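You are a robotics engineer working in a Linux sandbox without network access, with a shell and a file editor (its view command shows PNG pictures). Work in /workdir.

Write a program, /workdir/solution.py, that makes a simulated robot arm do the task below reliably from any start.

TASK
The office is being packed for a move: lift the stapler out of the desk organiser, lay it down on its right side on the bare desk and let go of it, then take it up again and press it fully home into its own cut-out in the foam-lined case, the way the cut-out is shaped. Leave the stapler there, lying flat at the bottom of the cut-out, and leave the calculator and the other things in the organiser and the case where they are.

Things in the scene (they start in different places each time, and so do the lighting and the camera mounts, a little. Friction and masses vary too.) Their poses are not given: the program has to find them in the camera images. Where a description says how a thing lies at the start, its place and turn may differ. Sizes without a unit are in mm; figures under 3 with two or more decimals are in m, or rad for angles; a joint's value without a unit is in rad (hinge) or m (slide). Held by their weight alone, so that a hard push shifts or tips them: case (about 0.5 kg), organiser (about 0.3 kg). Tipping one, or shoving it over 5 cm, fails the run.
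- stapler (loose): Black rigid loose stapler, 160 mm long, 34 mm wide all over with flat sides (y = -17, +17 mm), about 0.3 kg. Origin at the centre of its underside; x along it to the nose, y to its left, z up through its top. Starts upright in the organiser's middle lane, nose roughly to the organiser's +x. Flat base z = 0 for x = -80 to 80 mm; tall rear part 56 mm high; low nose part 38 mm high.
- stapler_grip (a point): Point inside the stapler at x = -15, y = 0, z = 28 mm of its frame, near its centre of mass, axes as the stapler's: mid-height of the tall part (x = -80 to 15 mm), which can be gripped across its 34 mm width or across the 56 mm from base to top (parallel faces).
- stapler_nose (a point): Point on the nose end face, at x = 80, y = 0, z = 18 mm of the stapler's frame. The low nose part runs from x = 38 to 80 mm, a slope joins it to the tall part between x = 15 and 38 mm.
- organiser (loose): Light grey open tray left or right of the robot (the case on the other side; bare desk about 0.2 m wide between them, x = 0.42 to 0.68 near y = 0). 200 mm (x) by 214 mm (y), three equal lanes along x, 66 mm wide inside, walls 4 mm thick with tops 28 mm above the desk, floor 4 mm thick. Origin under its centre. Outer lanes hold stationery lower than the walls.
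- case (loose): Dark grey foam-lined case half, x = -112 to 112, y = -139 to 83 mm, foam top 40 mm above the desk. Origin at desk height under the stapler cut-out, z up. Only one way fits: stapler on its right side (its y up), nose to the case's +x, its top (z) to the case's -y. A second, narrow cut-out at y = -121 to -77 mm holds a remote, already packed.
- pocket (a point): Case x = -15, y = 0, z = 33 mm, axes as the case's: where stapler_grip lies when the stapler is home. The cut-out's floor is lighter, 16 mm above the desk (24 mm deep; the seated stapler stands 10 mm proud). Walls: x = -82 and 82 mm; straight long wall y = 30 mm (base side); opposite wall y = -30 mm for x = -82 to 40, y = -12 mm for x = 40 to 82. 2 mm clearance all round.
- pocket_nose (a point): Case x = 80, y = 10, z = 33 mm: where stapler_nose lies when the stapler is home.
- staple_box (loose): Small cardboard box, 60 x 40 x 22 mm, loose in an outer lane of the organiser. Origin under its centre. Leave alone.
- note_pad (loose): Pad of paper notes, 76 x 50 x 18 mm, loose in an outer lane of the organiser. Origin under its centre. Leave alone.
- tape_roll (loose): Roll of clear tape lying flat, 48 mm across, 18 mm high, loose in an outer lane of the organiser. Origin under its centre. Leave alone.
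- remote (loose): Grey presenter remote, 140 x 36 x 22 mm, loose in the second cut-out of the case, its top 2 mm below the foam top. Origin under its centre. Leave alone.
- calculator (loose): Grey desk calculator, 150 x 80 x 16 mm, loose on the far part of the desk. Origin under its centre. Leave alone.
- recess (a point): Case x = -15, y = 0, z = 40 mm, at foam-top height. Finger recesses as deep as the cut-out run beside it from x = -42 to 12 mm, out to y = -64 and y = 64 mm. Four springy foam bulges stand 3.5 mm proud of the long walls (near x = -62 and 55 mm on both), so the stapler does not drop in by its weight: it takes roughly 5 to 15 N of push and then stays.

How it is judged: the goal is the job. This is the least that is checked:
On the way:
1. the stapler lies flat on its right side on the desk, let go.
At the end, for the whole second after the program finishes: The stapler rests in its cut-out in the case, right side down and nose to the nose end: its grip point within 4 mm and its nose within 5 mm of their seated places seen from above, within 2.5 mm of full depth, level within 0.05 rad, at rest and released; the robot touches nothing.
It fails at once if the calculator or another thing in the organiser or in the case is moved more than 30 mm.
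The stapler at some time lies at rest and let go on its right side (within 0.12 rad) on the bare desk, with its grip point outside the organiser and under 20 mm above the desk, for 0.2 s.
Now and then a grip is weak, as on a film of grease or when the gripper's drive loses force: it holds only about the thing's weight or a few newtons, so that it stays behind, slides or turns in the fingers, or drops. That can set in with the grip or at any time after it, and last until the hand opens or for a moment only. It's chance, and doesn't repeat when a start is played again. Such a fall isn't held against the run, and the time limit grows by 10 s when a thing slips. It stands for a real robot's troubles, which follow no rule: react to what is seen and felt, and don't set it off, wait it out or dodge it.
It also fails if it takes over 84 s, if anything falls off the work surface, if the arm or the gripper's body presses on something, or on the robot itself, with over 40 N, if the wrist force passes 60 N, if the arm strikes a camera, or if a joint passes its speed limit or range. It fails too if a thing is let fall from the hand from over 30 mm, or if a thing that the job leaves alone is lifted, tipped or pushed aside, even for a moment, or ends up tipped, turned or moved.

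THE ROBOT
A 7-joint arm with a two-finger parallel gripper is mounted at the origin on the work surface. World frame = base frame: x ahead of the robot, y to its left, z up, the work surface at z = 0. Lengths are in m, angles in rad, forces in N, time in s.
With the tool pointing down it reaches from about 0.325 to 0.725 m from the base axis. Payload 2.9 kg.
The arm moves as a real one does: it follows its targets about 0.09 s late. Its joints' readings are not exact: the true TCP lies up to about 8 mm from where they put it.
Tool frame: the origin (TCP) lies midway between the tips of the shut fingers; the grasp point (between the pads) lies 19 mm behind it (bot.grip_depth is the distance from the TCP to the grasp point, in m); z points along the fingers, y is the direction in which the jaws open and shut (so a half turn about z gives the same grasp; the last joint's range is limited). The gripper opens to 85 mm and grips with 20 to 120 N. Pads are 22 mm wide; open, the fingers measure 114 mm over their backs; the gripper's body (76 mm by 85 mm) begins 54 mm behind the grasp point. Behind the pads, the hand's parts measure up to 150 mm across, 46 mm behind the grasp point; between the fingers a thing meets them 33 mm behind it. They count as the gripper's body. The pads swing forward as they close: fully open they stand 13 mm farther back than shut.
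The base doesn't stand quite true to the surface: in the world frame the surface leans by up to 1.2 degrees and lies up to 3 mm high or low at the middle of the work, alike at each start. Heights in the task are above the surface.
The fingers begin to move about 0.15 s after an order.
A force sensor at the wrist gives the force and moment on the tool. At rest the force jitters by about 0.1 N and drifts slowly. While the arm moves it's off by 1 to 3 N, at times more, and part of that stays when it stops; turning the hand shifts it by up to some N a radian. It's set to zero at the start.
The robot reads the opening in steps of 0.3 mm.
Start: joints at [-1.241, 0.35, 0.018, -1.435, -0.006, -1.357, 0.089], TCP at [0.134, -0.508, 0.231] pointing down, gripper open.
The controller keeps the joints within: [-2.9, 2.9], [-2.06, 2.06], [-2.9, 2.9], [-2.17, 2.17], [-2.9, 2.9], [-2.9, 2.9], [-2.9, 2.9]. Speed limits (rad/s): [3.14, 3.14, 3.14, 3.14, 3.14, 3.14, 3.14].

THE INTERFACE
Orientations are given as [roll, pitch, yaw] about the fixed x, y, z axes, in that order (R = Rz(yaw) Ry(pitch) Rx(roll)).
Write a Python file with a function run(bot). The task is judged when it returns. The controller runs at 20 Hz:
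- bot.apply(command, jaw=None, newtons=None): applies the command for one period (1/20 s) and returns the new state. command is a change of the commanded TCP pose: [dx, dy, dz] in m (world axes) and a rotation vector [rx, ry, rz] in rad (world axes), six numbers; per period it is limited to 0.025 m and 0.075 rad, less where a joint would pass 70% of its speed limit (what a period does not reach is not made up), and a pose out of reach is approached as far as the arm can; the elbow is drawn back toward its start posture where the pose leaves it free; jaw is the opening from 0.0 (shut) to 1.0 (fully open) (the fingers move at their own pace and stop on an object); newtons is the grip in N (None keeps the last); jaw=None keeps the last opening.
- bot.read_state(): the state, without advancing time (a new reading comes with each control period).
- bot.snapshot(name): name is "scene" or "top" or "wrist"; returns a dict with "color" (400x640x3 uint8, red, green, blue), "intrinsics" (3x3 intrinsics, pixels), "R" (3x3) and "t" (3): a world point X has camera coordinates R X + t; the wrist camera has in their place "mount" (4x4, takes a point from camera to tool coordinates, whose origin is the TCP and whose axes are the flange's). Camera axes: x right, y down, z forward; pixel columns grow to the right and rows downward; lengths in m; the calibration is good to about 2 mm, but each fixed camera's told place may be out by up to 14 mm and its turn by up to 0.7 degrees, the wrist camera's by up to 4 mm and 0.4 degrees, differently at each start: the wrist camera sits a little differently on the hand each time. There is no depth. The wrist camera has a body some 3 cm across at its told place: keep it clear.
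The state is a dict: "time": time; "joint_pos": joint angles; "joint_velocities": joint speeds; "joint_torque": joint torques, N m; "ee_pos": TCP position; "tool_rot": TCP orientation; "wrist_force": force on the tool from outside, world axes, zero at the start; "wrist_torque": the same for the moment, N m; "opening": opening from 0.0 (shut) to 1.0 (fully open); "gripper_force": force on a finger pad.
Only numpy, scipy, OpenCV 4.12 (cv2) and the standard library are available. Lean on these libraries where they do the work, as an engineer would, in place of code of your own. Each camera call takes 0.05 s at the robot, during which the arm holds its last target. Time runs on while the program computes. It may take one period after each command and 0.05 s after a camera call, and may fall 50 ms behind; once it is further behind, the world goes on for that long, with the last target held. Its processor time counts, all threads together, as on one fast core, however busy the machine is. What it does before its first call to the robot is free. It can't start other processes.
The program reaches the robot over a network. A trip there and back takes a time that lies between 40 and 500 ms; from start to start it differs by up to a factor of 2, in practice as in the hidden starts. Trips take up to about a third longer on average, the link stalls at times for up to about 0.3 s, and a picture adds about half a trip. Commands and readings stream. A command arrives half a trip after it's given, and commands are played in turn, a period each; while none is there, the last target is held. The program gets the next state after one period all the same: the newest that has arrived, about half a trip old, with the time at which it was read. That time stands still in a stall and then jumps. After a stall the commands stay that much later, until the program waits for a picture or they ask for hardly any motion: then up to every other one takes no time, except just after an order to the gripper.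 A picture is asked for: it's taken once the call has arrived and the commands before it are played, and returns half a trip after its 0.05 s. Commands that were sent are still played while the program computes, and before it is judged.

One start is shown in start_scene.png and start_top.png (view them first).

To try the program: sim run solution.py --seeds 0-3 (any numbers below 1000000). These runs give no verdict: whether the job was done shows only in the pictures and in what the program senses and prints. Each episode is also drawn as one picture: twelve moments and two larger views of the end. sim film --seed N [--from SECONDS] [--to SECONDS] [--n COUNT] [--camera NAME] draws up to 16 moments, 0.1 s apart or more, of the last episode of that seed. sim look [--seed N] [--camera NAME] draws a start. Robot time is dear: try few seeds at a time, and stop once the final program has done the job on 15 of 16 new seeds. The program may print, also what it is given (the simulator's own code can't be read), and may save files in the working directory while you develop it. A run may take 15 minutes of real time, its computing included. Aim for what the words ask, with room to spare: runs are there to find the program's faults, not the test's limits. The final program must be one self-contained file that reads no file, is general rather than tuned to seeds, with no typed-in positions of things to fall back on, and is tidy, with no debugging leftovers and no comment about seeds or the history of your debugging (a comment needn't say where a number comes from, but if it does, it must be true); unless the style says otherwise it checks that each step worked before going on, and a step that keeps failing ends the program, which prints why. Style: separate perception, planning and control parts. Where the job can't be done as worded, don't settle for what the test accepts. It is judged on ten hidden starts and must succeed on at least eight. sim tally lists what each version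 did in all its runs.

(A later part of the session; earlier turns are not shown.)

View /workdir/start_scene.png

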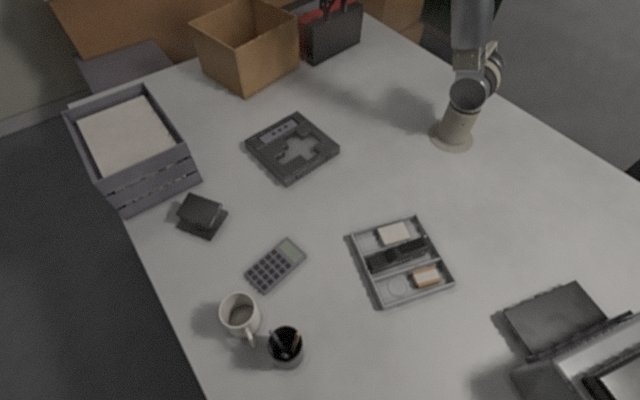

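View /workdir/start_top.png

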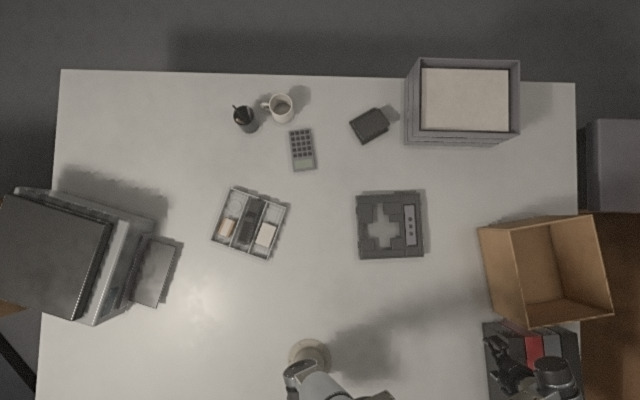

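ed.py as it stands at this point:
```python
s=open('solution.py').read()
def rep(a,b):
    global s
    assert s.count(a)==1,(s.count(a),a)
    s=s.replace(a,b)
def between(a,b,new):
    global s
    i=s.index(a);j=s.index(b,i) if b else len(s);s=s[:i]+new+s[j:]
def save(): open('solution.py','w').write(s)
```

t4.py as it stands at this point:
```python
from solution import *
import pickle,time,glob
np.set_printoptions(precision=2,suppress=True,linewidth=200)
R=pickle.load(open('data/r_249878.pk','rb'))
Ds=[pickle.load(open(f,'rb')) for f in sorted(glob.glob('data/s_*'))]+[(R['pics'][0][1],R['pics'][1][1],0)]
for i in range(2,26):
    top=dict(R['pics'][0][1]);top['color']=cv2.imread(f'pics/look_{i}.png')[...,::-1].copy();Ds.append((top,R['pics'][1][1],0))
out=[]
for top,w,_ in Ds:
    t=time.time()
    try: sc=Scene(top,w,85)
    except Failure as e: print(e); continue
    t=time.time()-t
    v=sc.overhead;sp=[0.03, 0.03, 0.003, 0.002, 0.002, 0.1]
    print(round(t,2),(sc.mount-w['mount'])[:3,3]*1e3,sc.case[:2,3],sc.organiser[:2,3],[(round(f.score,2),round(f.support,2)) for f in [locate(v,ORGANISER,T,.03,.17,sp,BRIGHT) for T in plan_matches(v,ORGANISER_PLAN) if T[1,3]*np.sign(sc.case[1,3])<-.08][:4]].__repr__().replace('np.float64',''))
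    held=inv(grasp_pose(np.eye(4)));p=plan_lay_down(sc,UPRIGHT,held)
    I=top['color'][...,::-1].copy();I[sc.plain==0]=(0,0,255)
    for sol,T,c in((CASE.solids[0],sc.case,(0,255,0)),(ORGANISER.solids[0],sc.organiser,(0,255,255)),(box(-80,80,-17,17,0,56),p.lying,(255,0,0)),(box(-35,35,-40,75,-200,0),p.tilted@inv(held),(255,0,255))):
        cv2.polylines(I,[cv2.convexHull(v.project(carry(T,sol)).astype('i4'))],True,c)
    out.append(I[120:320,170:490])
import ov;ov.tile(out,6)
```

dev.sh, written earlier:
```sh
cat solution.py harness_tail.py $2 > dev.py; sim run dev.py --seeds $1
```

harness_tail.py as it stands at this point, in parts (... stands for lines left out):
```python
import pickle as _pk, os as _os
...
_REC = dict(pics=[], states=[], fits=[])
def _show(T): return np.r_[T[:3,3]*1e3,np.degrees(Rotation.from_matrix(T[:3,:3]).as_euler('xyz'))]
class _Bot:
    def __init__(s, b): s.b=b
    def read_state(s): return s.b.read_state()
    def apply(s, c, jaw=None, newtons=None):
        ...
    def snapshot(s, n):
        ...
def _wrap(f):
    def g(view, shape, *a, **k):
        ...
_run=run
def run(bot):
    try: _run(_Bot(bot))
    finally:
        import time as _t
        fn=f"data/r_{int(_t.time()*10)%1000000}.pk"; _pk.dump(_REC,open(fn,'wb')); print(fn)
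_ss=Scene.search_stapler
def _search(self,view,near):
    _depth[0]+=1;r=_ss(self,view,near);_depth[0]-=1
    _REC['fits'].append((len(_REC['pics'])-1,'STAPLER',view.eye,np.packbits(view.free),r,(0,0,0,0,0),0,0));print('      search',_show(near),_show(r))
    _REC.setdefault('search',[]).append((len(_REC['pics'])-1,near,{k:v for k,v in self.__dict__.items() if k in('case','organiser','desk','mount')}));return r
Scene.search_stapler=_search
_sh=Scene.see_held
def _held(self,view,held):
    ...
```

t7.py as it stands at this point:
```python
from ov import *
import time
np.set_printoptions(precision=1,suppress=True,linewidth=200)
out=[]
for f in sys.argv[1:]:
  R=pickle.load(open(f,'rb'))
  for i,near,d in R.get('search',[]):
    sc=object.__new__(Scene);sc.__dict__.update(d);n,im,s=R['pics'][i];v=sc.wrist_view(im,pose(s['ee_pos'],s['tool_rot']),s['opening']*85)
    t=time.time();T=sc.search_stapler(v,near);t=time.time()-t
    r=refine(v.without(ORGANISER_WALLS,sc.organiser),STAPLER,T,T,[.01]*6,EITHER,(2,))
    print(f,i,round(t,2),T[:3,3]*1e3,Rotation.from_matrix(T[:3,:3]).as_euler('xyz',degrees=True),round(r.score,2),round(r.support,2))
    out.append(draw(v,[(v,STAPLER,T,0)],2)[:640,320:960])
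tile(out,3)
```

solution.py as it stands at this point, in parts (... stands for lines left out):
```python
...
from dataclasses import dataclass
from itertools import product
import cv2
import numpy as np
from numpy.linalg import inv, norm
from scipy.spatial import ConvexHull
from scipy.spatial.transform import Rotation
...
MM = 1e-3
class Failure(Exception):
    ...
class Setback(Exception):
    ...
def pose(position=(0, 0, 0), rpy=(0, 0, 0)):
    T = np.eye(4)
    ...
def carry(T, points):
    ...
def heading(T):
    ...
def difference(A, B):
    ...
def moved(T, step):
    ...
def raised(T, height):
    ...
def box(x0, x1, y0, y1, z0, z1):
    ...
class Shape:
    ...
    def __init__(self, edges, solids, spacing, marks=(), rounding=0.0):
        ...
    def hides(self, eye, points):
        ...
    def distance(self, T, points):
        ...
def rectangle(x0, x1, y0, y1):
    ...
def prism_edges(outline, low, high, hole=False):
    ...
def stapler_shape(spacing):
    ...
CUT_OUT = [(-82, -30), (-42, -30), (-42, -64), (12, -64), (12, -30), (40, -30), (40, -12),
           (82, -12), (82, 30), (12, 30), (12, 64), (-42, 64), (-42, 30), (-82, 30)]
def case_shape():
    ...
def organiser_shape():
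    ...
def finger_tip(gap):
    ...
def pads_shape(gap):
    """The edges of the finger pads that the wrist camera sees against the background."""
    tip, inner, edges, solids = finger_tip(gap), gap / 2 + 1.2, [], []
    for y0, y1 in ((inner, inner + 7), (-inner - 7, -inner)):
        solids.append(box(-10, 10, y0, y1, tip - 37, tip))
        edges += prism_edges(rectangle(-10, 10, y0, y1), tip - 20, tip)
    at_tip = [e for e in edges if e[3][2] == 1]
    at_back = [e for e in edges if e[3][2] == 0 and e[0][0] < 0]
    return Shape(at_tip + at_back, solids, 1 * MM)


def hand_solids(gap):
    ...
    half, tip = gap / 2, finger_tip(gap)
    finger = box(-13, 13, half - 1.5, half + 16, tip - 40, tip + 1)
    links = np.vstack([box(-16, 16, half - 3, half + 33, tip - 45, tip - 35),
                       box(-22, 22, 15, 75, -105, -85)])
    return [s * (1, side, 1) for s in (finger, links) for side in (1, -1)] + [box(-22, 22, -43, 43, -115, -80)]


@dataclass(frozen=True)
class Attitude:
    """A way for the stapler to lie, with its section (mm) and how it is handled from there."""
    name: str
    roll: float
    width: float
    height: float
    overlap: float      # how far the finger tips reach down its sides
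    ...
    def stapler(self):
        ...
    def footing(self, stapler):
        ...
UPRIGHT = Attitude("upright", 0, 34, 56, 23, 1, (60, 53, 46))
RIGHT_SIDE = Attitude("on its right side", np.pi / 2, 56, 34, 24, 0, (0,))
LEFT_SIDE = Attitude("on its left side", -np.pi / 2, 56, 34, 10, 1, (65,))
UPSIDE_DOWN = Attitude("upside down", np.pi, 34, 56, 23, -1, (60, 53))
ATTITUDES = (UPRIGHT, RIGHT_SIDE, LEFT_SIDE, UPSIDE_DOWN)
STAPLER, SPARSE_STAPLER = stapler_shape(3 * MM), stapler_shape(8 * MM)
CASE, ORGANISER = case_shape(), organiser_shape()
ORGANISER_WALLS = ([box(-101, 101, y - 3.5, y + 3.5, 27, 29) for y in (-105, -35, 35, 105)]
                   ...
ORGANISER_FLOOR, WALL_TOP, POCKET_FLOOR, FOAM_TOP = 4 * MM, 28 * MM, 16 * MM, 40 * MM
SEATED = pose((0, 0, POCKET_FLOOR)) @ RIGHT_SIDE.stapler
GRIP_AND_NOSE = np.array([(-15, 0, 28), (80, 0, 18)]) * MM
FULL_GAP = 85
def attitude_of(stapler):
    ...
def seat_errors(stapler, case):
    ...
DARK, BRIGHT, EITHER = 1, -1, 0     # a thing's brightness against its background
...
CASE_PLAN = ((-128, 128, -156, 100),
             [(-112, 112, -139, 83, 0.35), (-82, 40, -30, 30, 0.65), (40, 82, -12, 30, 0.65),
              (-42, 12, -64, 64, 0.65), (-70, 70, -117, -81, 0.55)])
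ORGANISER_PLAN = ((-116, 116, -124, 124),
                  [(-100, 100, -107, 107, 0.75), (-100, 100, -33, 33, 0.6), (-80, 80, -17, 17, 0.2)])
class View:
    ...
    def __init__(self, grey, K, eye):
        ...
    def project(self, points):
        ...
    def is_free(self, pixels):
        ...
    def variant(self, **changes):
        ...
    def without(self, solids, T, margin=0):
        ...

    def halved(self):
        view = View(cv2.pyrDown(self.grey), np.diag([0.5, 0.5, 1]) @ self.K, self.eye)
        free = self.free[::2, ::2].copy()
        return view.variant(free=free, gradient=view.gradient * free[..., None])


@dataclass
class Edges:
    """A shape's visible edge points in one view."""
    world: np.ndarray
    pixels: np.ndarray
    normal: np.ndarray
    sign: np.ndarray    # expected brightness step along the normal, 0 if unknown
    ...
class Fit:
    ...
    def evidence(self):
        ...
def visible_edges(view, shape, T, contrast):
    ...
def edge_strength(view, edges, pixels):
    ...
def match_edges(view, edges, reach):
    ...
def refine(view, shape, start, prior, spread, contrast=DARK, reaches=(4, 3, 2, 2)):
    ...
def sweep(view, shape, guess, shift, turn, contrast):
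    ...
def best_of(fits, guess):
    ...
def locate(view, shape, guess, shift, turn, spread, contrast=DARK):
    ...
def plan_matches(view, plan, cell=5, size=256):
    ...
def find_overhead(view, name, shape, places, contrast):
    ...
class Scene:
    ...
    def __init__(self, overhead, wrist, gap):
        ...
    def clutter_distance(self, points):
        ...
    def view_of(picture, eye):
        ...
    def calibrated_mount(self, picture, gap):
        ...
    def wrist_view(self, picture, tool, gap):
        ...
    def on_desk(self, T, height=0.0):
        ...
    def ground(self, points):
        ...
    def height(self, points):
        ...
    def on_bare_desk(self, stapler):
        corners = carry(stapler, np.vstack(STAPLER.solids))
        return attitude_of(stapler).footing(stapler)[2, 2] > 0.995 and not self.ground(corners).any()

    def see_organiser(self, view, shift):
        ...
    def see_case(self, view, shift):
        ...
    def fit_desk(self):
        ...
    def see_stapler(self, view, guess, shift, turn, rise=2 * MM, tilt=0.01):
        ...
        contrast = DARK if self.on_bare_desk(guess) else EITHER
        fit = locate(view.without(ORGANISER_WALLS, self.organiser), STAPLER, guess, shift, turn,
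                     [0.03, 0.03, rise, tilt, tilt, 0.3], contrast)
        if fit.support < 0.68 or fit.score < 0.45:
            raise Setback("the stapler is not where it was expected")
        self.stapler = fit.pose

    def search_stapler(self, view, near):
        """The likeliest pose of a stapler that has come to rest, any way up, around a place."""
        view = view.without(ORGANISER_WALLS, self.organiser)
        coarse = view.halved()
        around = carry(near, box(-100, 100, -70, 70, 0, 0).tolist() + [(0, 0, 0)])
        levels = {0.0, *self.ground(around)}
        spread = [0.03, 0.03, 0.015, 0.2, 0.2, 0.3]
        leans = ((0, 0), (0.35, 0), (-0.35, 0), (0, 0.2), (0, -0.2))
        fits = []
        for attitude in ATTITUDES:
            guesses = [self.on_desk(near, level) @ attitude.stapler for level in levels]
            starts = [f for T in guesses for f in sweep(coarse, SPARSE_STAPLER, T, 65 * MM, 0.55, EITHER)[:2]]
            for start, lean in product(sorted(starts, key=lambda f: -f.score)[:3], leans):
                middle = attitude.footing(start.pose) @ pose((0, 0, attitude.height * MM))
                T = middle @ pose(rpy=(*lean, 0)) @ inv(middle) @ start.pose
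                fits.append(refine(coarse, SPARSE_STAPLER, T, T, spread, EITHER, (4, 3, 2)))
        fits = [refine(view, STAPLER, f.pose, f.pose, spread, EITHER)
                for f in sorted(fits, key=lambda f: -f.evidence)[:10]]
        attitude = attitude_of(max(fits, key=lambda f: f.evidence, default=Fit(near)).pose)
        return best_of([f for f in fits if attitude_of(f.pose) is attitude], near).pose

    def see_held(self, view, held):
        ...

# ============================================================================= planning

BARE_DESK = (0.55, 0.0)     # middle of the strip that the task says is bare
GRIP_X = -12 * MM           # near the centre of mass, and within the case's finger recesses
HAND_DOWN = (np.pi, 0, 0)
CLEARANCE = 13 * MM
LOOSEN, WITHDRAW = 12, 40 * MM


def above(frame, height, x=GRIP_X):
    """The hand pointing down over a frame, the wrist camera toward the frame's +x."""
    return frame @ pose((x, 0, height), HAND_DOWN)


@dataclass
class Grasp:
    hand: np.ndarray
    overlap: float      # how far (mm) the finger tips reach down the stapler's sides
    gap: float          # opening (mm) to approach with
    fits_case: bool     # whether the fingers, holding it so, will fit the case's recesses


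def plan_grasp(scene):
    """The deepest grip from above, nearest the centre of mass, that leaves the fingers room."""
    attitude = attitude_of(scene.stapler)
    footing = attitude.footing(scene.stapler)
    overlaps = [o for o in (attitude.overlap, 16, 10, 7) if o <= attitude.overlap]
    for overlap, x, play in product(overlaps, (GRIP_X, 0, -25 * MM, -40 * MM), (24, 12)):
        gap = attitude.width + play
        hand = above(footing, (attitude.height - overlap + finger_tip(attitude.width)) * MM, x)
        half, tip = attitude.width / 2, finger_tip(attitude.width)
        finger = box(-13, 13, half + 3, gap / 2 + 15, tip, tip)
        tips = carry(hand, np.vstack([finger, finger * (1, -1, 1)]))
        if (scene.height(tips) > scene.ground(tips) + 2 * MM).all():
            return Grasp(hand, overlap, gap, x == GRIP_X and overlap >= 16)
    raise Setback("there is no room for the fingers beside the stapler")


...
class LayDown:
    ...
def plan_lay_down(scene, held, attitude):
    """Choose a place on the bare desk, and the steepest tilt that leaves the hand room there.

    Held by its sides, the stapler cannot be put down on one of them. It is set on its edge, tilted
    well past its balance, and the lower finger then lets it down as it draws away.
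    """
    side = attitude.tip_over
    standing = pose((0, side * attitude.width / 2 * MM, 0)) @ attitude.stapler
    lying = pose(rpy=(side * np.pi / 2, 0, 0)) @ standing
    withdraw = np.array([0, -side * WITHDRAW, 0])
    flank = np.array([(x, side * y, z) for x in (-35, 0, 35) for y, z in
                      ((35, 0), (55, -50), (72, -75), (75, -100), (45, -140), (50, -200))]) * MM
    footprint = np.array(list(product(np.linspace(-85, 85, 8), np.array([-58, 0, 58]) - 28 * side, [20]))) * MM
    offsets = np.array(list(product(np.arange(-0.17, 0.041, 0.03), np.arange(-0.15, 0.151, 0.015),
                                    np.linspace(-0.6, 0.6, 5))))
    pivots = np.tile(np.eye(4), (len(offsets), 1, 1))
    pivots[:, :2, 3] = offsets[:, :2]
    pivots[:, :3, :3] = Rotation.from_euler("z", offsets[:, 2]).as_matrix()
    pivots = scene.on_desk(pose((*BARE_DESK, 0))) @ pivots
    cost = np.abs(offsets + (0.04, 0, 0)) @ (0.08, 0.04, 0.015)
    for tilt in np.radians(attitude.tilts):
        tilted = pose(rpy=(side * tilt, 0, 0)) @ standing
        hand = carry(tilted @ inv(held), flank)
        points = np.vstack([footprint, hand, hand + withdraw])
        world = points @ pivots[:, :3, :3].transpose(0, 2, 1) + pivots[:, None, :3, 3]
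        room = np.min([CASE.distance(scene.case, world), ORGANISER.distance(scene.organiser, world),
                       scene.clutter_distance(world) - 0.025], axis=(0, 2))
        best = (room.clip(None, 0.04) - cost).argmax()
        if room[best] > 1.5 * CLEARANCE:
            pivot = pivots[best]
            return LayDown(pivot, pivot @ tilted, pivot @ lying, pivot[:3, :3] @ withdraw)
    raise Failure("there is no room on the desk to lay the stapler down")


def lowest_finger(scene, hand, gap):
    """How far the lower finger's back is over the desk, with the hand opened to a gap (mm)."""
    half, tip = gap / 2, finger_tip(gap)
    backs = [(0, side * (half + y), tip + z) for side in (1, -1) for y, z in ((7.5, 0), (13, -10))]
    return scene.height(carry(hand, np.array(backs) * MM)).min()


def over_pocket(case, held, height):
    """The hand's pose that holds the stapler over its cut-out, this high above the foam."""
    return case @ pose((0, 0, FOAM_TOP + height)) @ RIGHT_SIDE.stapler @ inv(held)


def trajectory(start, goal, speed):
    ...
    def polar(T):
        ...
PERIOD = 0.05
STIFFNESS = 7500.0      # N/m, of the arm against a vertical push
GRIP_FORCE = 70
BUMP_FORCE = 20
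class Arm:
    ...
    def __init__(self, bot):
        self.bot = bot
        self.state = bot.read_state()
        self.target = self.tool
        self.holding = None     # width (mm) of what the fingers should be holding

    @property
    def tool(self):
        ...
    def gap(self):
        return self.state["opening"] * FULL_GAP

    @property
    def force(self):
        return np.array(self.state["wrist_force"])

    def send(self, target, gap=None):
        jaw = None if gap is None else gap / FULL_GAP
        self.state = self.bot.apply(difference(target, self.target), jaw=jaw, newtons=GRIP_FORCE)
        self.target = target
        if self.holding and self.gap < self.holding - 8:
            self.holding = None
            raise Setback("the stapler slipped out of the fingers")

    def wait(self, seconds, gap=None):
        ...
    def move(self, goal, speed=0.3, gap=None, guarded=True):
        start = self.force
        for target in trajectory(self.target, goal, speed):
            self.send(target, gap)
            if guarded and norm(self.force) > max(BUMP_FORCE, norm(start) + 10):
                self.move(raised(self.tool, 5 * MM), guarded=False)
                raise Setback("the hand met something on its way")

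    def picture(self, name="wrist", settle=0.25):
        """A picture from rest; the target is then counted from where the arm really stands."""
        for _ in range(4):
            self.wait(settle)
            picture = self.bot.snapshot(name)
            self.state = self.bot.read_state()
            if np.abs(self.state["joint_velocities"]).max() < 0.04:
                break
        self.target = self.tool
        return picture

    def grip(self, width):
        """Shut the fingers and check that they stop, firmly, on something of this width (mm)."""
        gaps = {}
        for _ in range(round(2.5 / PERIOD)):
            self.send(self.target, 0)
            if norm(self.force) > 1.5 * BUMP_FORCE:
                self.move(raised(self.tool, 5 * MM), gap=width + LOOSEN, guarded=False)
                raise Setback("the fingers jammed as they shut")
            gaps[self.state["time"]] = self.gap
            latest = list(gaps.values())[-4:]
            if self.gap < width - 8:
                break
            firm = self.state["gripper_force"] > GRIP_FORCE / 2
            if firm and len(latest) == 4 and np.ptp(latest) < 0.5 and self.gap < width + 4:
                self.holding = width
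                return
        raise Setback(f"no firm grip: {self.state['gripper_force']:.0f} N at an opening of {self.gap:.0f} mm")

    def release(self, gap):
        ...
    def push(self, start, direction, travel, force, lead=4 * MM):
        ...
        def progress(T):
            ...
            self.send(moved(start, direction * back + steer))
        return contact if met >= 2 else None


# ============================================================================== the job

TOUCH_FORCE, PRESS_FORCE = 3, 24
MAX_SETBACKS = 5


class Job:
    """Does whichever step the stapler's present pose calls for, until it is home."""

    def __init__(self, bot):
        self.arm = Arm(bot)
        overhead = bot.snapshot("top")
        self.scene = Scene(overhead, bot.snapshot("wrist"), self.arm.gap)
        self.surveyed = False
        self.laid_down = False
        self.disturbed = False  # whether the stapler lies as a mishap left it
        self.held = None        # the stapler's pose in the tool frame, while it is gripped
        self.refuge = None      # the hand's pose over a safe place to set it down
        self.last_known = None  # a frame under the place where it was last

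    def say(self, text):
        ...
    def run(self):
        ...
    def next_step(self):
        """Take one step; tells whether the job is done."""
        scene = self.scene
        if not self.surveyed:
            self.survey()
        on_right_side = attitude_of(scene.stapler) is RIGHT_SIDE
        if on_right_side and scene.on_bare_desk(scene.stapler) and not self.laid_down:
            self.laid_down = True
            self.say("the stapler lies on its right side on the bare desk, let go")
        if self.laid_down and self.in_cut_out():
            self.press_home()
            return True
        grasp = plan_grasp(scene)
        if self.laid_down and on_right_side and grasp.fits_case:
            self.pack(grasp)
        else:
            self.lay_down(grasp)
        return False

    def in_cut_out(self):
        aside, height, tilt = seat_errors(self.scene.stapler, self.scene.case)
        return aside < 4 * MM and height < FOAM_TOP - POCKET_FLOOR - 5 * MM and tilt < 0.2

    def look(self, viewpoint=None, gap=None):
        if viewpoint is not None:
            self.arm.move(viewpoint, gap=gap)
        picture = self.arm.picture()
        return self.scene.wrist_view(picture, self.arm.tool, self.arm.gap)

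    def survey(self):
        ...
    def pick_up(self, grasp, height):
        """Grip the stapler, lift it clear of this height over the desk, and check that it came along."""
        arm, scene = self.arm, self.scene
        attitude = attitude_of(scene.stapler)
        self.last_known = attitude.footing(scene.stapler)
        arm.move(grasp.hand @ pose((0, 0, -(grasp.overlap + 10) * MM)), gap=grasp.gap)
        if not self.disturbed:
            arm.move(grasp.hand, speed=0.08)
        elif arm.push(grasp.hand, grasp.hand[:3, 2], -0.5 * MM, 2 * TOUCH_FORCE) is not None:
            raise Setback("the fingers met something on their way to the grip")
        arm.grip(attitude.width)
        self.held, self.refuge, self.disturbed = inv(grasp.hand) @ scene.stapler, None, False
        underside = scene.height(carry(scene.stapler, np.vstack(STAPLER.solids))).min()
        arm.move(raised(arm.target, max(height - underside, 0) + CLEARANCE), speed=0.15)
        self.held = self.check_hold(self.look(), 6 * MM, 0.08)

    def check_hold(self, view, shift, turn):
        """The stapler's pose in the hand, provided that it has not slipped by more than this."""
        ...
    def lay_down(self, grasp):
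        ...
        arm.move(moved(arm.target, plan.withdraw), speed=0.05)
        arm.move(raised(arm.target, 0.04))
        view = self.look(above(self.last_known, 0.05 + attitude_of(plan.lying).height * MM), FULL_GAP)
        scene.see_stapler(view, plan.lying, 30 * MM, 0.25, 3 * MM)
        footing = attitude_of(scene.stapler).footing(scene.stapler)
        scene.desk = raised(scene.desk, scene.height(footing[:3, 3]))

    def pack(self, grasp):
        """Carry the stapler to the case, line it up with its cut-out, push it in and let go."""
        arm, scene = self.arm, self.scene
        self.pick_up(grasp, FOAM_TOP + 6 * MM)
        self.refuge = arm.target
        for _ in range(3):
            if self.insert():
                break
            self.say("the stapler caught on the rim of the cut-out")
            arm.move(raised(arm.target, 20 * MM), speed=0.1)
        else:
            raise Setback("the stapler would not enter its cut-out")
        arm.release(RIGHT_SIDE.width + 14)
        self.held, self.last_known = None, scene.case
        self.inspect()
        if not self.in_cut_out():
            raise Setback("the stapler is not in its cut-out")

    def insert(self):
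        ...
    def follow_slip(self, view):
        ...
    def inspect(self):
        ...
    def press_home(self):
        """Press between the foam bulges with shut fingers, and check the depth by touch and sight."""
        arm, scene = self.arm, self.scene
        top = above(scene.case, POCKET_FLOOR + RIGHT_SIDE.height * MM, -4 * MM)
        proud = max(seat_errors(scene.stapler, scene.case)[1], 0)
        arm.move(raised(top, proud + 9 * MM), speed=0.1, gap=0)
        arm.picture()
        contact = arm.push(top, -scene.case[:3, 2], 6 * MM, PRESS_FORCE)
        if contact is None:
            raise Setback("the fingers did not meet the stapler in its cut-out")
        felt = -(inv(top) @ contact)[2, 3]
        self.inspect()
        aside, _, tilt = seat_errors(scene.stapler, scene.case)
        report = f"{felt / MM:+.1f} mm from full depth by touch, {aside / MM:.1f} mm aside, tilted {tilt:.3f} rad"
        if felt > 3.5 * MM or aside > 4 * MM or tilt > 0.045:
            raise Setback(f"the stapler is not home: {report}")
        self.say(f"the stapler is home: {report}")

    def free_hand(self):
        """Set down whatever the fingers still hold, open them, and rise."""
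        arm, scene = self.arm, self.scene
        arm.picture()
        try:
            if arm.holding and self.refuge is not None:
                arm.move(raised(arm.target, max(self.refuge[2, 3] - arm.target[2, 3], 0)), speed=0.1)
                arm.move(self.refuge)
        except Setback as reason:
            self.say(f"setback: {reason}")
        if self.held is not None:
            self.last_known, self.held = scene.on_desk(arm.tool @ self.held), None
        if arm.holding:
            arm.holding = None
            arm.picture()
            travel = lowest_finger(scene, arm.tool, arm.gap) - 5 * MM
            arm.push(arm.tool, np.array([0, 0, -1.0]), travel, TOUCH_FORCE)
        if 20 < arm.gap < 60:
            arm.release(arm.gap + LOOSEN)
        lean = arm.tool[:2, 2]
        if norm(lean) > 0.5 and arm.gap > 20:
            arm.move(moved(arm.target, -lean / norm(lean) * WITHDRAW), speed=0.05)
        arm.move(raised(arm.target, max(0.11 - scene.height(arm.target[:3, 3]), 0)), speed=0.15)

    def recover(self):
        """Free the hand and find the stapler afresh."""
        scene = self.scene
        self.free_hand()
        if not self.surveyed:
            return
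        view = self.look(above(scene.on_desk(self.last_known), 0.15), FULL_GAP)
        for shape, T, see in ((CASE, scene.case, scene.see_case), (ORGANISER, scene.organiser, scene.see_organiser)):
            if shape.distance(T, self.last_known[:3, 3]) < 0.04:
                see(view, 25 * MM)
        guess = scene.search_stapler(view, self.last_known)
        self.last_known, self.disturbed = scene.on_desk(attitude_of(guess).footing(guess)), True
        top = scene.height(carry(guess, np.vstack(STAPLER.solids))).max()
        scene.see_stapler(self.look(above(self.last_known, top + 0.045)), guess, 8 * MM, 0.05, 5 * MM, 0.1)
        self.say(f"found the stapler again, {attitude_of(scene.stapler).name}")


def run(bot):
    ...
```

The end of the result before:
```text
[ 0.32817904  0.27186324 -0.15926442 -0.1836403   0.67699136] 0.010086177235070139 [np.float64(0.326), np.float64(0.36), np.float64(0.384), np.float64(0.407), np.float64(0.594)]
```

```bash
cd /workdir; python3 - <<'E'
from ed import *
rep("LOOSEN, WITHDRAW = 12, 40 * MM\n","LOOSEN, WITHDRAW = 12, 40 * MM\nWRIST = (0, 0, -0.33)       # the arm's wrist centre in the tool frame\nMIN_WRIST_RADIUS = 0.41     # nearer the base, the elbow folds to its limit\n")
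rep('''        best = (room.clip(None, 0.04) - cost).argmax()
''','''        wrists = pivots @ np.r_[carry(tilted @ inv(held), WRIST), 1]
        room[norm(wrists[:, :2], axis=1) < MIN_WRIST_RADIUS] = -np.inf
        best = (room.clip(None, 0.04) - cost).argmax()
''')
rep("gap / 2 + 1.2, [], []","gap / 2 + 1.5, [], []")
between("    def picture(self","    def grip(",'''    def picture(self):
        """A wrist picture from rest, with the tool's pose and the gap at that moment.

        The target is afterwards counted from where the arm really stands.
        """
        for _ in range(3):
            self.wait(0.25)
            picture = self.bot.snapshot("wrist")
            self.state = self.bot.read_state()
            tool, gap, time = self.tool, self.gap, self.state["time"]
            self.wait(PERIOD)
            if norm(difference(self.tool, tool)[:3]) <= 0.012 * (self.state["time"] - time):
                break
        self.target = self.tool
        return picture, tool, gap

''')
rep('''        picture = self.arm.picture()
        return self.scene.wrist_view(picture, self.arm.tool, self.arm.gap)''','''        return self.scene.wrist_view(*self.arm.picture())''')
rep('''    def send(self''','''    @property
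    def grip_is_firm(self):
        return self.state["gripper_force"] > GRIP_FORCE / 2

    def send(self''')
rep('''            firm = self.state["gripper_force"] > GRIP_FORCE / 2
            if firm and''','''            if self.grip_is_firm and''')
rep('''        self.held = self.check_hold(self.look(), 6 * MM, 0.08)
''','''        self.held = self.check_hold(self.look(), 6 * MM, 0.08)
        if not arm.grip_is_firm:
            raise Setback("the grip has gone weak")
''')
rep("felt > 3.5 * MM or aside > 4 * MM or tilt > 0.045","felt > 2.5 * MM or aside > 5 * MM or tilt > 0.1")
rep("return aside < 4 * MM and height","return aside < 5 * MM and height")
save()
E
python3 t4.py >/dev/null
cat > h_drop.py <<'E'
# test only: open the jaws briefly some time after the n-th firm grip
_st=dict(n=0,t=None,done=False,jaw=1)
_g=Arm.grip
def _grip(self,w):
    _g(self,w);_st['n']+=1
Arm.grip=_grip
_ap=_Bot.apply
def _apply(s,c,jaw=None,newtons=None):
    S=s.b.read_state()
    if not _st['done'] and _st['n']==_N:
        if _st['t'] is None:
            _st.setdefault('p0',S['ee_pos'].copy())
            if _COND(S,_st['p0']): _st['t']=0;_st['w']=S['opening'];print('INJECT',S['time'],S['ee_pos']*1e3)
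        if _st['t'] is not None:
            _st['t']+=1;jaw=_st['w']+.05 if _st['t']<5 else 0
            _st['done']=_st['t']>=5
    return _ap(s,c,jaw,newtons)
_Bot.apply=_apply
E
(cat h_drop.py; echo "_N=1;_COND=lambda S,p:norm((S['ee_pos']-p)[:2])>.008 and S['ee_pos'][2]-p[2]>.03") > h1.py; sh dev.sh 7,8 h1.py
```

View /workdir/m.png

```text
seed 7: ran (36.98 s, 3.1 s of it while the program computed)
  peaks (forces smoothed over 0.04 s; joint_speed as a share of its limit): {'wrist_N': 7.07, 'joint_speed': 0.36}
  printed:
          [2 t=3.2] locate CASE [ 433.4 -186.7   -2.7   -0.2    0.8  -13.7] 0.76 0.83
          [3 t=5.9] locate ORGANISER [447.7 289.9  -1.1   0.1   0.9  13.7] 0.80 0.97
          [4 t=7.6] locate ORGANISER [446.7 290.8  -1.6   0.    1.3  13.8] 0.77 0.94
          [4 t=7.6] locate STAPLER [445.2 287.2   1.5   0.    1.3  12. ] 0.80 0.99
          [5 t=11.4] held [ 0.7  0.3 -1.4 -0.1  2.7  2.9] 0.74 0.87
    INJECT 12.1083 [442.6 274.9  73.9]
     12.9 s  setback: the stapler slipped out of the fingers
          search [505.8 103.8  -3.2   0.4   1.   17.3] [496.4 174.8  13.3  90.8   2.3  13.1]
          [8 t=17.3] locate STAPLER [496.1 174.2  13.   90.8   2.   12.9] 0.84 0.93
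     17.3 s  found the stapler again, on its right side
     17.3 s  the stapler lies on its right side on the bare desk, let go
     17.3 s  setback: there is no room for the fingers beside the stapler
          search [502.  147.6  -3.1   0.4   1.   13.1] [495.5 174.5  12.2  91.8   2.1  12.9]
          [11 t=21.6] locate STAPLER [496.2 174.3  12.9  90.5   2.3  12.9] 0.84 0.94
     21.6 s  found the stapler again, on its right side
     21.6 s  setback: there is no room for the fingers beside the stapler
          search [501.1 147.6  -3.1   0.4   1.   12.9] [495.5 174.3  12.1  91.4   2.1  12.9]
          [14 t=25.9] locate STAPLER [496.1 174.4  13.1  90.9   2.2  12.9] 0.84 0.97
     25.9 s  found the stapler again, on its right side
     25.9 s  setback: there is no room for the fingers beside the stapler
          search [501.1 147.3  -3.1   0.4   1.   12.9] [495.2 174.4  11.7  91.9   2.5  13. ]
          [17 t=30.1] locate STAPLER [495.8 174.2  12.6  90.6   2.1  12.9] 0.84 0.93
     30.1 s  found the stapler again, on its right side
     30.1 s  setback: there is no room for the fingers beside the stapler
          search [500.7 147.5  -3.    0.4   1.   13. ] [495.9 174.6  12.9  91.9   2.2  12.9]
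          [20 t=34.3] locate STAPLER [496.1 174.3  13.   90.8   2.2  12.9] 0.84 0.96
     34.4 s  found the stapler again, on its right side
     34.4 s  setback: there is no room for the fingers beside the stapler
    Stopped: too many setbacks; the last: there is no room for the fingers beside the stapler
    data/r_261075.pk
seed 8: ran (45.23 s, 0.98 s of it while the program computed)
  peaks (forces smoothed over 0.04 s; joint_speed as a share of its limit): {'wrist_N': 27.93, 'joint_speed': 0.38}
  printed:
          [2 t=4.3] locate CASE [565.8 263.6  -6.2   0.4   0.6  15.4] 0.77 0.87
          [3 t=7.2] locate ORGANISER [ 575.9 -288.1   -1.    -0.2    0.6   -4.3] 0.82 0.97
          [4 t=8.9] locate ORGANISER [ 576.2 -288.    -1.3   -0.2    0.7   -4.3] 0.75 0.88
          [4 t=8.9] locate STAPLER [ 574.8 -292.5    2.6   -0.2    0.7   -6.7] 0.78 0.96
          [5 t=12.8] held [-0.1 -0.1  0.8 -0.2 -5.4 -0.1] 0.83 0.88
    INJECT 13.2583 [ 563.9 -281.9   73.6]
     13.8 s  setback: the stapler slipped out of the fingers
          search [ 522.3 -107.3   -2.4   -0.6    0.6  -13.5] [590.7 -79.   13.9  92.6   1.9  -8.1]
          [9 t=19.1] locate STAPLER [590.2 -79.2  14.1  92.    1.6  -8.3] 0.88 0.98
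     19.2 s  found the stapler again, on its right side
     19.2 s  the stapler lies on its right side on the bare desk, let go
          [10 t=24.9] held [ 1.2 -0.4 -1.7 -0.6  5.4  2.6] 0.84 0.96
          [11 t=27.7] held [ 0.6  0.  -1.   0.   2.5 -1.8] 0.79 0.91
          [11 t=27.7] locate CASE [565.9 263.3  -6.4   0.4   1.2  15.3] 0.75 0.89
          [12 t=29.4] held [ 0.7  0.  -1.   0.5  4.7 -2.5] 0.81 0.99
     34.8 s  pushed [1.3 0.1 2.1 1.3 0.1 2.5] True
          [13 t=37.2] locate CASE [566.4 262.5  -5.9   1.    1.   15.5] 0.75 0.88
          [13 t=37.2] locate STAPLER [561.1 290.7  30.6  90.    1.   15.3] 0.78 0.85
     37.3 s  seen [1.7 1.3 3.5 1.8 0.9 3.4]
          [15 t=43.8] locate CASE [566.3 262.5  -5.7   1.2   1.   15.6] 0.75 0.90
          [15 t=43.8] locate STAPLER [561.  290.6  30.2  91.    1.3  15.5] 0.77 0.90
     43.8 s  seen [1.7 1.3 2.5 1.7 1.2 2. ]
     43.8 s  the stapler is home: +0.7 mm from full depth by touch, 2.2 mm aside, tilted 0.006 rad
    data/r_261169.pk
seed 7 drawn, picture: /workdir/pics/film_22_7.png
seed 8 drawn, picture: /workdir/pics/film_22_8.png
2 run
Traceback (most recent call last):
  File "/workdir/t4.py", line 16, in <module>
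    held=inv(grasp_pose(np.eye(4)));p=plan_lay_down(sc,UPRIGHT,held)
             ^^^^^^^^^^
NameError: name 'grasp_pose' is not defined
```

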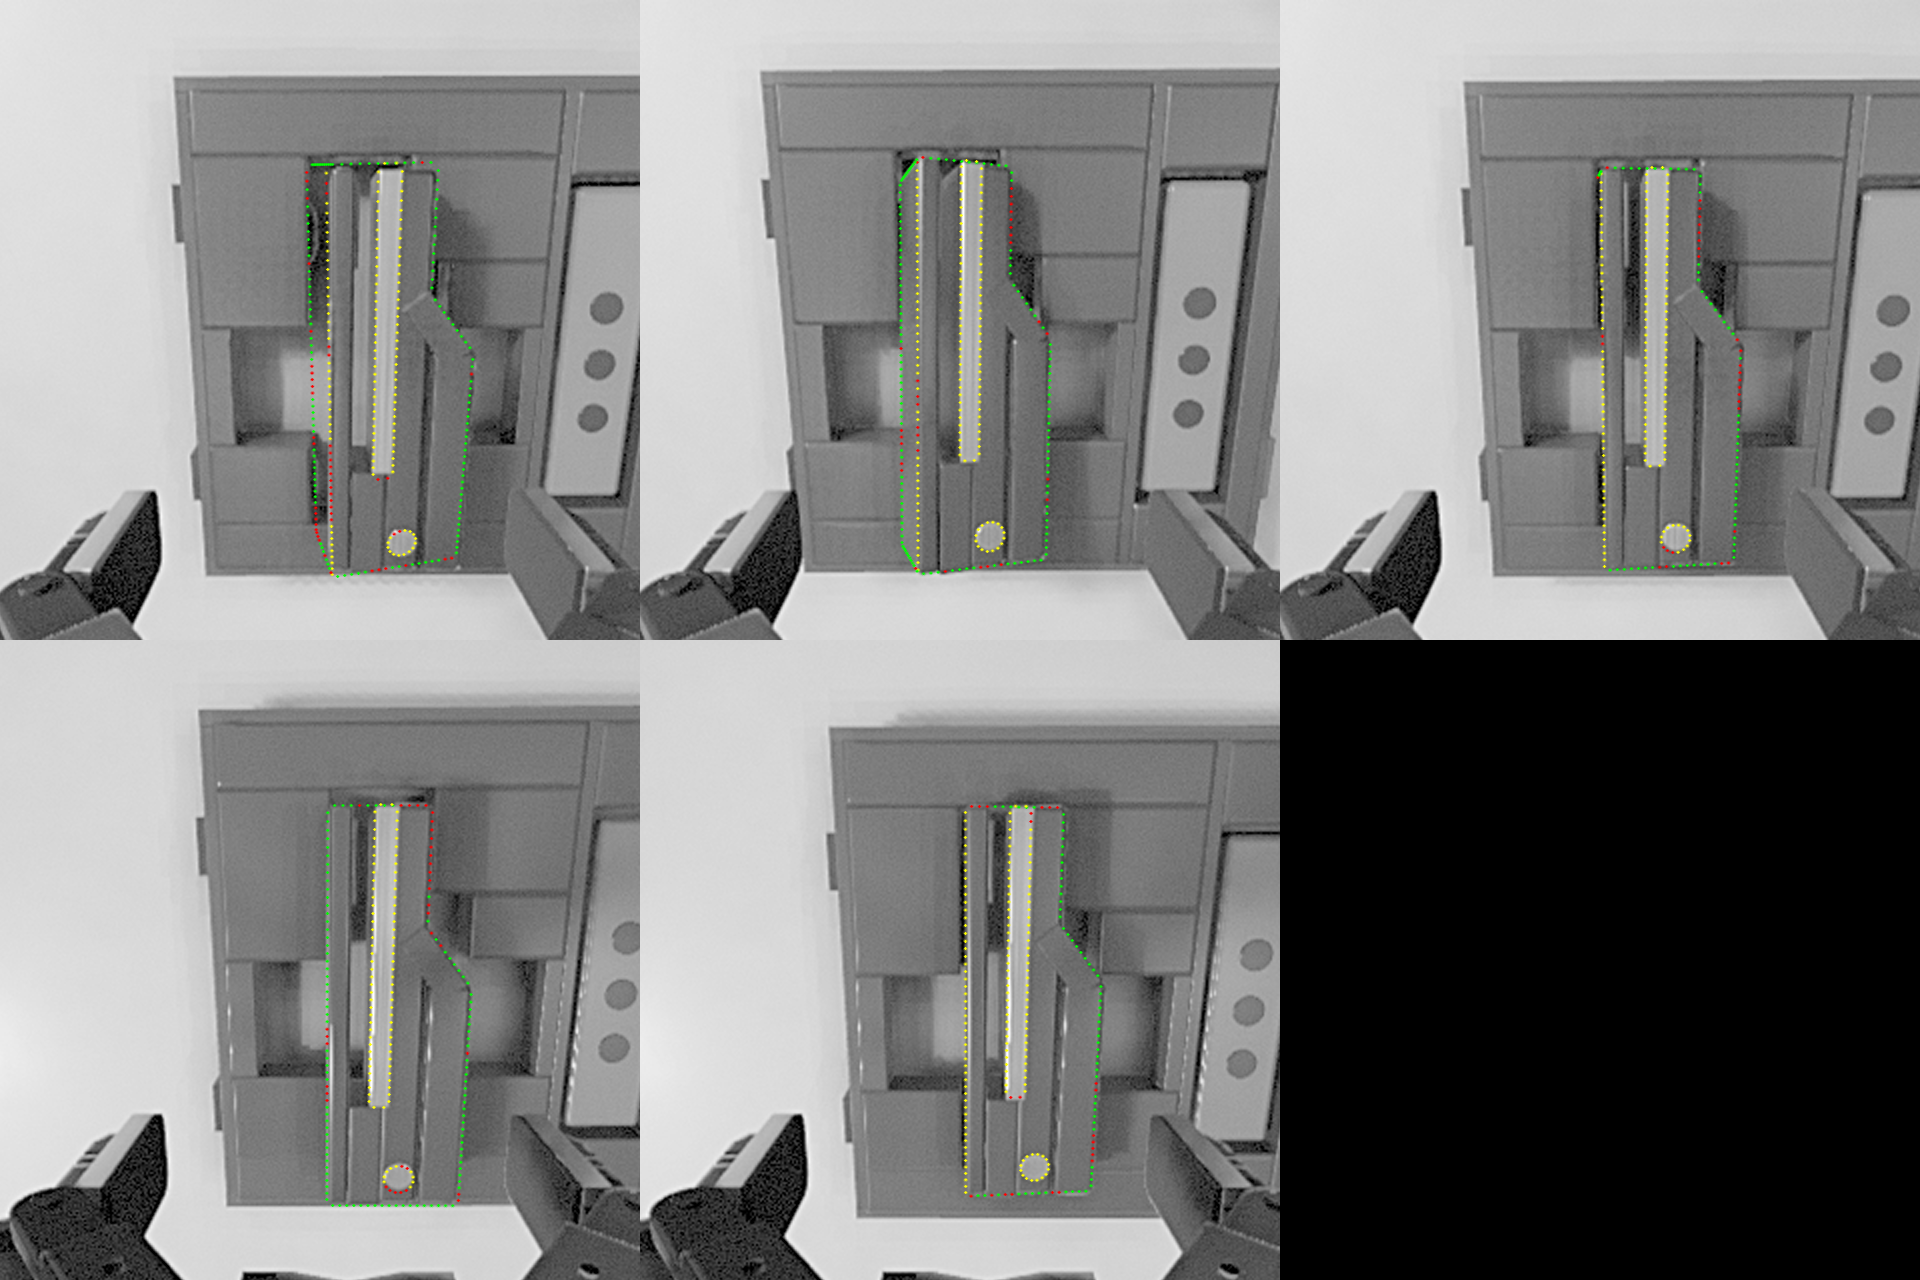

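```bash
cd /workdir; python3 - <<'E'
from ed import *
between("def plan_grasp","@dataclass\nclass LayDown",'''def finger_points(gap):
    """Tool-frame points on the ends and backs of both fingers, opened to a gap (mm)."""
    half, tip = gap / 2, finger_tip(gap)
    return np.array([(x, side * (half + y), tip + z) for x in (-12, 12) for side in (1, -1)
                     for y, z in ((0, 0), (8, 0), (14, -10))]) * MM


def plan_grasp(scene):
    """The deepest grip from above, nearest the centre of mass, with room for the fingers; or None."""
    attitude = attitude_of(scene.stapler)
    footing = attitude.footing(scene.stapler)
    overlaps = [o for o in (attitude.overlap, 16, 10, 7) if o <= attitude.overlap]
    for overlap, x, play in product(overlaps, (GRIP_X, 0, -25 * MM), (24, 14, 8)):
        gap = attitude.width + play
        hand = above(footing, (attitude.height - overlap + finger_tip(attitude.width)) * MM, x)
        tips = carry(hand, np.vstack([finger_points(attitude.width), finger_points(gap + 4)]))
        if (scene.height(tips) > scene.ground(tips) + 2 * MM).all():
            return Grasp(hand, overlap, gap, x == GRIP_X and overlap >= 16)
    return None


def plan_drag(scene):
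    """Where to press on a stapler that is too near a wall to grip, and the shift that frees it."""
    attitude = attitude_of(scene.stapler)
    footing = attitude.footing(scene.stapler)
    left, right = (scene.ground(carry(footing, box(-60, 60, y, 1.5 * y, 0, 0))).mean() for y in (40, -40))
    return above(footing, attitude.height * MM), footing[:3, 1] * np.copysign(35 * MM, right - left)


''')
between("def lowest_finger","def over_pocket",'''def lowest_finger(scene, hand, gap):
    """How far the fingers are over the desk, with the hand opened to a gap (mm)."""
    return scene.height(carry(hand, finger_points(gap))).min()


''')
rep("def search_stapler(self, view, near):","def search_stapler(self, view, near, shift):")
rep("T, 65 * MM, 0.55, EITHER)","T, shift, 0.55, EITHER)")
rep("        return best_of([f for f in fits if attitude_of(f.pose) is attitude], near).pose\n","""        found = best_of([f for f in fits if attitude_of(f.pose) is attitude], near).pose
        return self.on_desk(attitude.footing(found)) @ attitude.stapler if self.on_bare_desk(found) else found
""")
rep('''        return attitude_of(stapler).footing(stapler)[2, 2] > 0.995 and not self.ground(corners).any()''','''        footing = inv(self.desk) @ attitude_of(stapler).footing(stapler)
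        return footing[2, 2] > 0.995 and footing[2, 3] < 10 * MM and not self.ground(corners).any()''')
rep('''        self.holding = None     # width (mm) of what the fingers should be holding
''','''        self.holding = None         # width (mm) of what the fingers should be holding
        self.last_hold = self.tool  # the tool's pose when the pads last felt something
''')
rep('''        self.target = target
        if self.holding''','''        self.target = target
        if self.state["gripper_force"] > 3:
            self.last_hold = self.tool
        if self.holding''')
rep("scene.on_desk(arm.tool @ self.held), None","scene.on_desk(arm.last_hold @ self.held), None")
rep('''        if self.laid_down and on_right_side and grasp.fits_case:
''','''        if grasp is None:
            self.drag_clear()
        elif self.laid_down and on_right_side and grasp.fits_case:
''')
rep('''    def pack(self, grasp):''','''    def drag_clear(self):
        """Slide the stapler away from a wall under the shut finger tips."""
        arm = self.arm
        top, shift = plan_drag(self.scene)
        arm.move(raised(top, 9 * MM), speed=0.1, gap=0)
        arm.picture()
        if arm.push(top, top[:3, 2], 8 * MM, 2 * TOUCH_FORCE, 2.5 * MM) is not None:
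            arm.move(moved(arm.tool, shift + top[:3, 2] * 1.5 * MM), speed=0.04)
        raise Setback("the fingers had no room beside the stapler")

    def pack(self, grasp):''')
between("        guess = scene.search_stapler",'        self.say(f"found','''        shift, self.search_reach = self.search_reach, 0.13
        guess = scene.search_stapler(view, self.last_known, shift)
        top = scene.height(carry(guess, np.vstack(STAPLER.solids))).max()
        view = self.look(above(scene.on_desk(attitude_of(guess).footing(guess)), top + 0.045))
        scene.see_stapler(view, guess, 8 * MM, 0.05, 5 * MM, 0.01 if scene.on_bare_desk(guess) else 0.1)
        self.last_known = attitude_of(scene.stapler).footing(scene.stapler)
        self.disturbed, self.search_reach = True, SEARCH_REACH
''')
rep("MAX_SETBACKS = 5\n","MAX_SETBACKS = 5\nSEARCH_REACH = 0.07     # around where the stapler was lost; doubled if it is not found there\n")
rep("self.search_reach, 0.13","self.search_reach, 2 * SEARCH_REACH")
rep("        self.last_known = None  # a frame under the place where it was last\n","        self.last_known = None  # a frame under the place where it was last\n        self.search_reach = SEARCH_REACH\n")
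save()
E
sed -i 's/def _search(self,view,near)/def _search(self,view,near,sh)/; s/_ss(self,view,near)/_ss(self,view,near,sh)/' harness_tail.py; sed -i 's/search_stapler(v,near)/search_stapler(v,near,.07)/' t7.py
sed -i 's/held=inv(grasp_pose(np.eye(4)));p=plan_lay_down(sc,UPRIGHT,held)/held=inv(above(np.eye(4),.032));p=plan_lay_down(sc,held,UPRIGHT);print("T",round(np.degrees(Rotation.from_matrix((inv(p.pivot)@p.tilted)[:3,:3]).magnitude())),end=" ")/' t4.py; python3 t4.py | grep -o 'T [0-9]*' | sort | uniq -c
sh dev.sh 7 h1.py
(cat h_drop.py; echo "_N=1;_COND=lambda S,p:S['ee_pos'][2]-p[2]>.036") > h2.py; sed -i "s/if _st\['t'\] is None:/if _st['t'] is None and len(_REC['pics'])>=_NP:/" h_drop.py
(cat h_drop.py; echo "_NP=6;_N=1;_COND=lambda S,p:True") > h2.py; sh dev.sh 9,10 h2.py
```

```text
     35 T 60
seed 7: ran (41.04 s, 0.99 s of it while the program computed)
  peaks (forces smoothed over 0.04 s; joint_speed as a share of its limit): {'wrist_N': 35.82, 'joint_speed': 0.23}
  printed:
          [2 t=3.2] locate CASE [ 433.4 -186.7   -2.7   -0.2    0.8  -13.7] 0.76 0.83
          [3 t=5.9] locate ORGANISER [447.1 289.3  -1.2   0.    0.9  13.7] 0.80 0.97
          [4 t=7.5] locate ORGANISER [446.8 290.7  -1.5  -0.    1.3  13.9] 0.77 0.93
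          [4 t=7.5] locate STAPLER [445.4 287.2   1.6  -0.    1.3  11.9] 0.80 0.98
          [5 t=11.3] held [ 0.7  0.3 -1.5 -0.2  2.6  2.4] 0.75 0.84
    INJECT 12.1 [442.3 275.7  73.9]
     12.9 s  setback: the stapler slipped out of the fingers
          [7 t=15.9] locate ORGANISER [446.7 291.6  -1.7   0.7   1.7  13.9] 0.81 1.00
          search [487.  202.7  -2.6   0.4   1.   14.6] [504.7 159.2  14.   90.4   1.   14.9]
          [8 t=18.3] locate STAPLER [505.3 158.9  13.6  90.4   1.2  14.9] 0.84 0.97
     18.4 s  found the stapler again, on its right side
     18.4 s  the stapler lies on its right side on the bare desk, let go
          [9 t=23.5] held [ 1.6 -0.3 -1.2 -0.7  2.9  0. ] 0.84 0.94
          [10 t=25.9] held [ 1.2 -0.1  0.4 -0.3 -1.1  1. ] 0.79 0.89
          [10 t=25.9] locate CASE [ 434.3 -187.4   -2.9   -0.2    1.2  -13.6] 0.79 0.85
          [11 t=27.6] held [-0.1 -0.   0.  -0.5  0.8  0.6] 0.75 0.87
     31.3 s  pushed [0.5 0.6 0.8 0.5 0.7 0.8] True
          [12 t=34.2] locate CASE [ 434.2 -187.1   -2.5    0.1    1.2  -13.6] 0.77 0.84
          [12 t=34.2] locate STAPLER [ 443.5 -160.4   34.8   88.5    1.7  -13.4] 0.80 0.96
     34.2 s  seen [2.  0.2 5.2 2.  0.5 4.2]
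          [14 t=39.6] locate CASE [ 434.  -187.2   -2.4    0.3    1.2  -13.5] 0.76 0.82
          [14 t=39.6] locate STAPLER [ 442.  -159.8   33.9   89.3    1.4  -13.4] 0.82 0.97
     39.6 s  seen [0.7 0.7 3.7 0.6 0.9 3.2]
     39.6 s  the stapler is home: +1.3 mm from full depth by touch, 1.1 mm aside, tilted 0.019 rad
    data/r_262081.pk
seed 7 drawn, picture: /workdir/pics/film_23_7.png
1 run
seed 9: ran (67.13 s, 1.66 s of it while the program computed)
  peaks (forces smoothed over 0.04 s; joint_speed as a share of its limit): {'wrist_N': 28.19, 'joint_speed': 0.35}
  printed:
          [2 t=3.5] locate CASE [ 610.4 -187.2   -5.3    0.4    0.3   14.6] 0.74 0.82
          [5 t=6.9] locate ORGANISER [527.9 205.1  -1.2   0.5   0.4  31.8] 0.80 0.96
          [6 t=8.6] locate ORGANISER [527.2 204.7  -1.6   0.6   0.4  31.8] 0.79 0.94
          [6 t=8.6] locate STAPLER [525.9 203.5   2.    0.6   0.4  27.5] 0.71 0.96
    INJECT 11.1583 [516.5 197.8  35. ]
          [7 t=12.4] held [  -0.5    0.1    1.9   -0.5 -122.1    3. ] 0.70 0.88
     12.4 s  setback: the stapler has shifted in the fingers
          [10 t=17.9] locate ORGANISER [527.9 204.9  -1.2   0.6   0.5  31.8] 0.82 0.99
          search [526.5 204.3  -1.7   0.6   0.3  27.4] [530.  204.9   1.3  -0.4   1.   27.5]
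          [11 t=19.8] locate STAPLER [530.7 203.7   1.1  -1.6   0.3  27.6] 0.70 0.99
     19.9 s  found the stapler again, upright
          [12 t=24.8] held [ 0.7 -0.1  0.6  0.3 -2.6 -4.1] 0.67 0.82
     31.4 s  touch 1.4
          [15 t=36.7] locate STAPLER [377.4  -0.6  16.3  90.4   0.7   0.2] 0.84 0.96
     36.7 s  the stapler lies on its right side on the bare desk, let go
     39.6 s  setback: the fingers jammed as they shut
          search [377.3 -28.5  -0.9   0.4   0.7   0.2] [379.4  -1.2  16.3  90.4   0.6   0.5]
          [18 t=43.7] locate STAPLER [378.6   0.2  17.2  90.4   0.7   0.5] 0.83 0.95
     43.8 s  found the stapler again, on its right side
          [19 t=48.3] held [ 1.9 -0.3 -0.5  0.   2.3  2.3] 0.80 0.91
          [20 t=50.7] held [ 0.1  0.   2.2 -0.2 -5.5 -0.6] 0.72 0.89
          [20 t=50.7] locate CASE [ 610.9 -185.4   -5.4    0.5    0.6   14.8] 0.76 0.87
          [21 t=52.3] held [ 0.1 -0.   1.1 -0.3 -5.5 -0.2] 0.75 0.79
     57.0 s  pushed [0.8 0.  2.2 0.8 0.1 2.3] True
          [22 t=59.4] locate CASE [ 610.7 -186.    -4.8    1.     0.6   14.9] 0.76 0.86
          [22 t=59.4] locate STAPLER [ 605.2 -157.8   30.4   90.9   -0.    14.8] 0.76 0.85
     59.4 s  seen [1.4 1.2 1.6 1.4 1.2 2.6]
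          [24 t=65.7] locate CASE [ 610.7 -186.1   -4.6    1.1    0.6   14.9] 0.76 0.88
          [24 t=65.7] locate STAPLER [ 605.2 -157.9   30.5   91.1   -0.1   14.7] 0.76 0.80
     65.8 s  seen [1.5 1.3 1.4 1.5 1.1 2.6]
     65.8 s  the stapler is home: +0.5 mm from full depth by touch, 2.0 mm aside, tilted 0.013 rad
    data/r_262854.pk
seed 10: ran (48.77 s, 0.56 s of it while the program computed)
  peaks (forces smoothed over 0.04 s; joint_speed as a share of its limit): {'wrist_N': 28.92, 'joint_speed': 0.38}
  printed:
          [4 t=5.5] locate CASE [553.7 284.   -6.1   0.1   0.8 -17.4] 0.75 0.79
          [5 t=8.7] locate ORGANISER [ 454.3 -367.6    1.4    0.4    0.3   22.3] 0.81 0.97
          [6 t=10.3] locate ORGANISER [ 453.8 -368.6    1.2    0.6    0.5   22.3] 0.79 0.95
          [6 t=10.3] locate STAPLER [ 461.3 -359.8    4.7    0.5    0.5   22.8] 0.76 0.89
    INJECT 12.9583 [ 451.6 -365.1   37.3]
          [7 t=14.2] held [ 0.7 -0.   1.6  0.3 -5.1 -1.2] 0.78 0.81
     19.5 s  touch 7.6
          [9 t=24.7] locate STAPLER [499.2   1.9  13.5  89.6   1.   -0.3] 0.86 0.96
     24.7 s  the stapler lies on its right side on the bare desk, let go
          [10 t=28.6] held [ 1.  -0.4 -0.9 -0.5  4.7  2.1] 0.87 0.98
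          [11 t=31.1] held [-0.1  0.2 -0.2 -0.5  1.9  2.3] 0.79 0.88
          [11 t=31.1] locate CASE [554.8 281.2  -6.4   0.    1.1 -17.6] 0.78 0.91
          [12 t=32.9] held [-0.   0.2 -0.5  0.2  6.6 -0.6] 0.73 0.88
     38.5 s  pushed [1.6 0.5 1.1 1.6 0.6 1.5] True
          [13 t=40.9] locate CASE [554.3 281.5  -6.    0.5   1.  -17.4] 0.77 0.92
          [13 t=40.9] locate STAPLER [565.1 307.9  30.4  91.1   0.7 -17.1] 0.82 0.86
     41.0 s  seen [2.  0.7 2.9 1.9 1.3 3.4]
          [15 t=47.3] locate CASE [554.2 281.5  -6.1   0.5   1.  -17.5] 0.77 0.89
          [15 t=47.3] locate STAPLER [564.9 308.1  29.3  90.1   1.2 -17.1] 0.80 0.81
     47.4 s  seen [1.8 0.9 2.5 1.7 1.5 2. ]
     47.4 s  the stapler is home: +1.0 mm from full depth by touch, 2.3 mm aside, tilted 0.009 rad
    data/r_262656.pk
seed 9 drawn, picture: /workdir/pics/film_25_9.png
seed 10 drawn, picture: /workdir/pics/film_25_10.png
2 run
```

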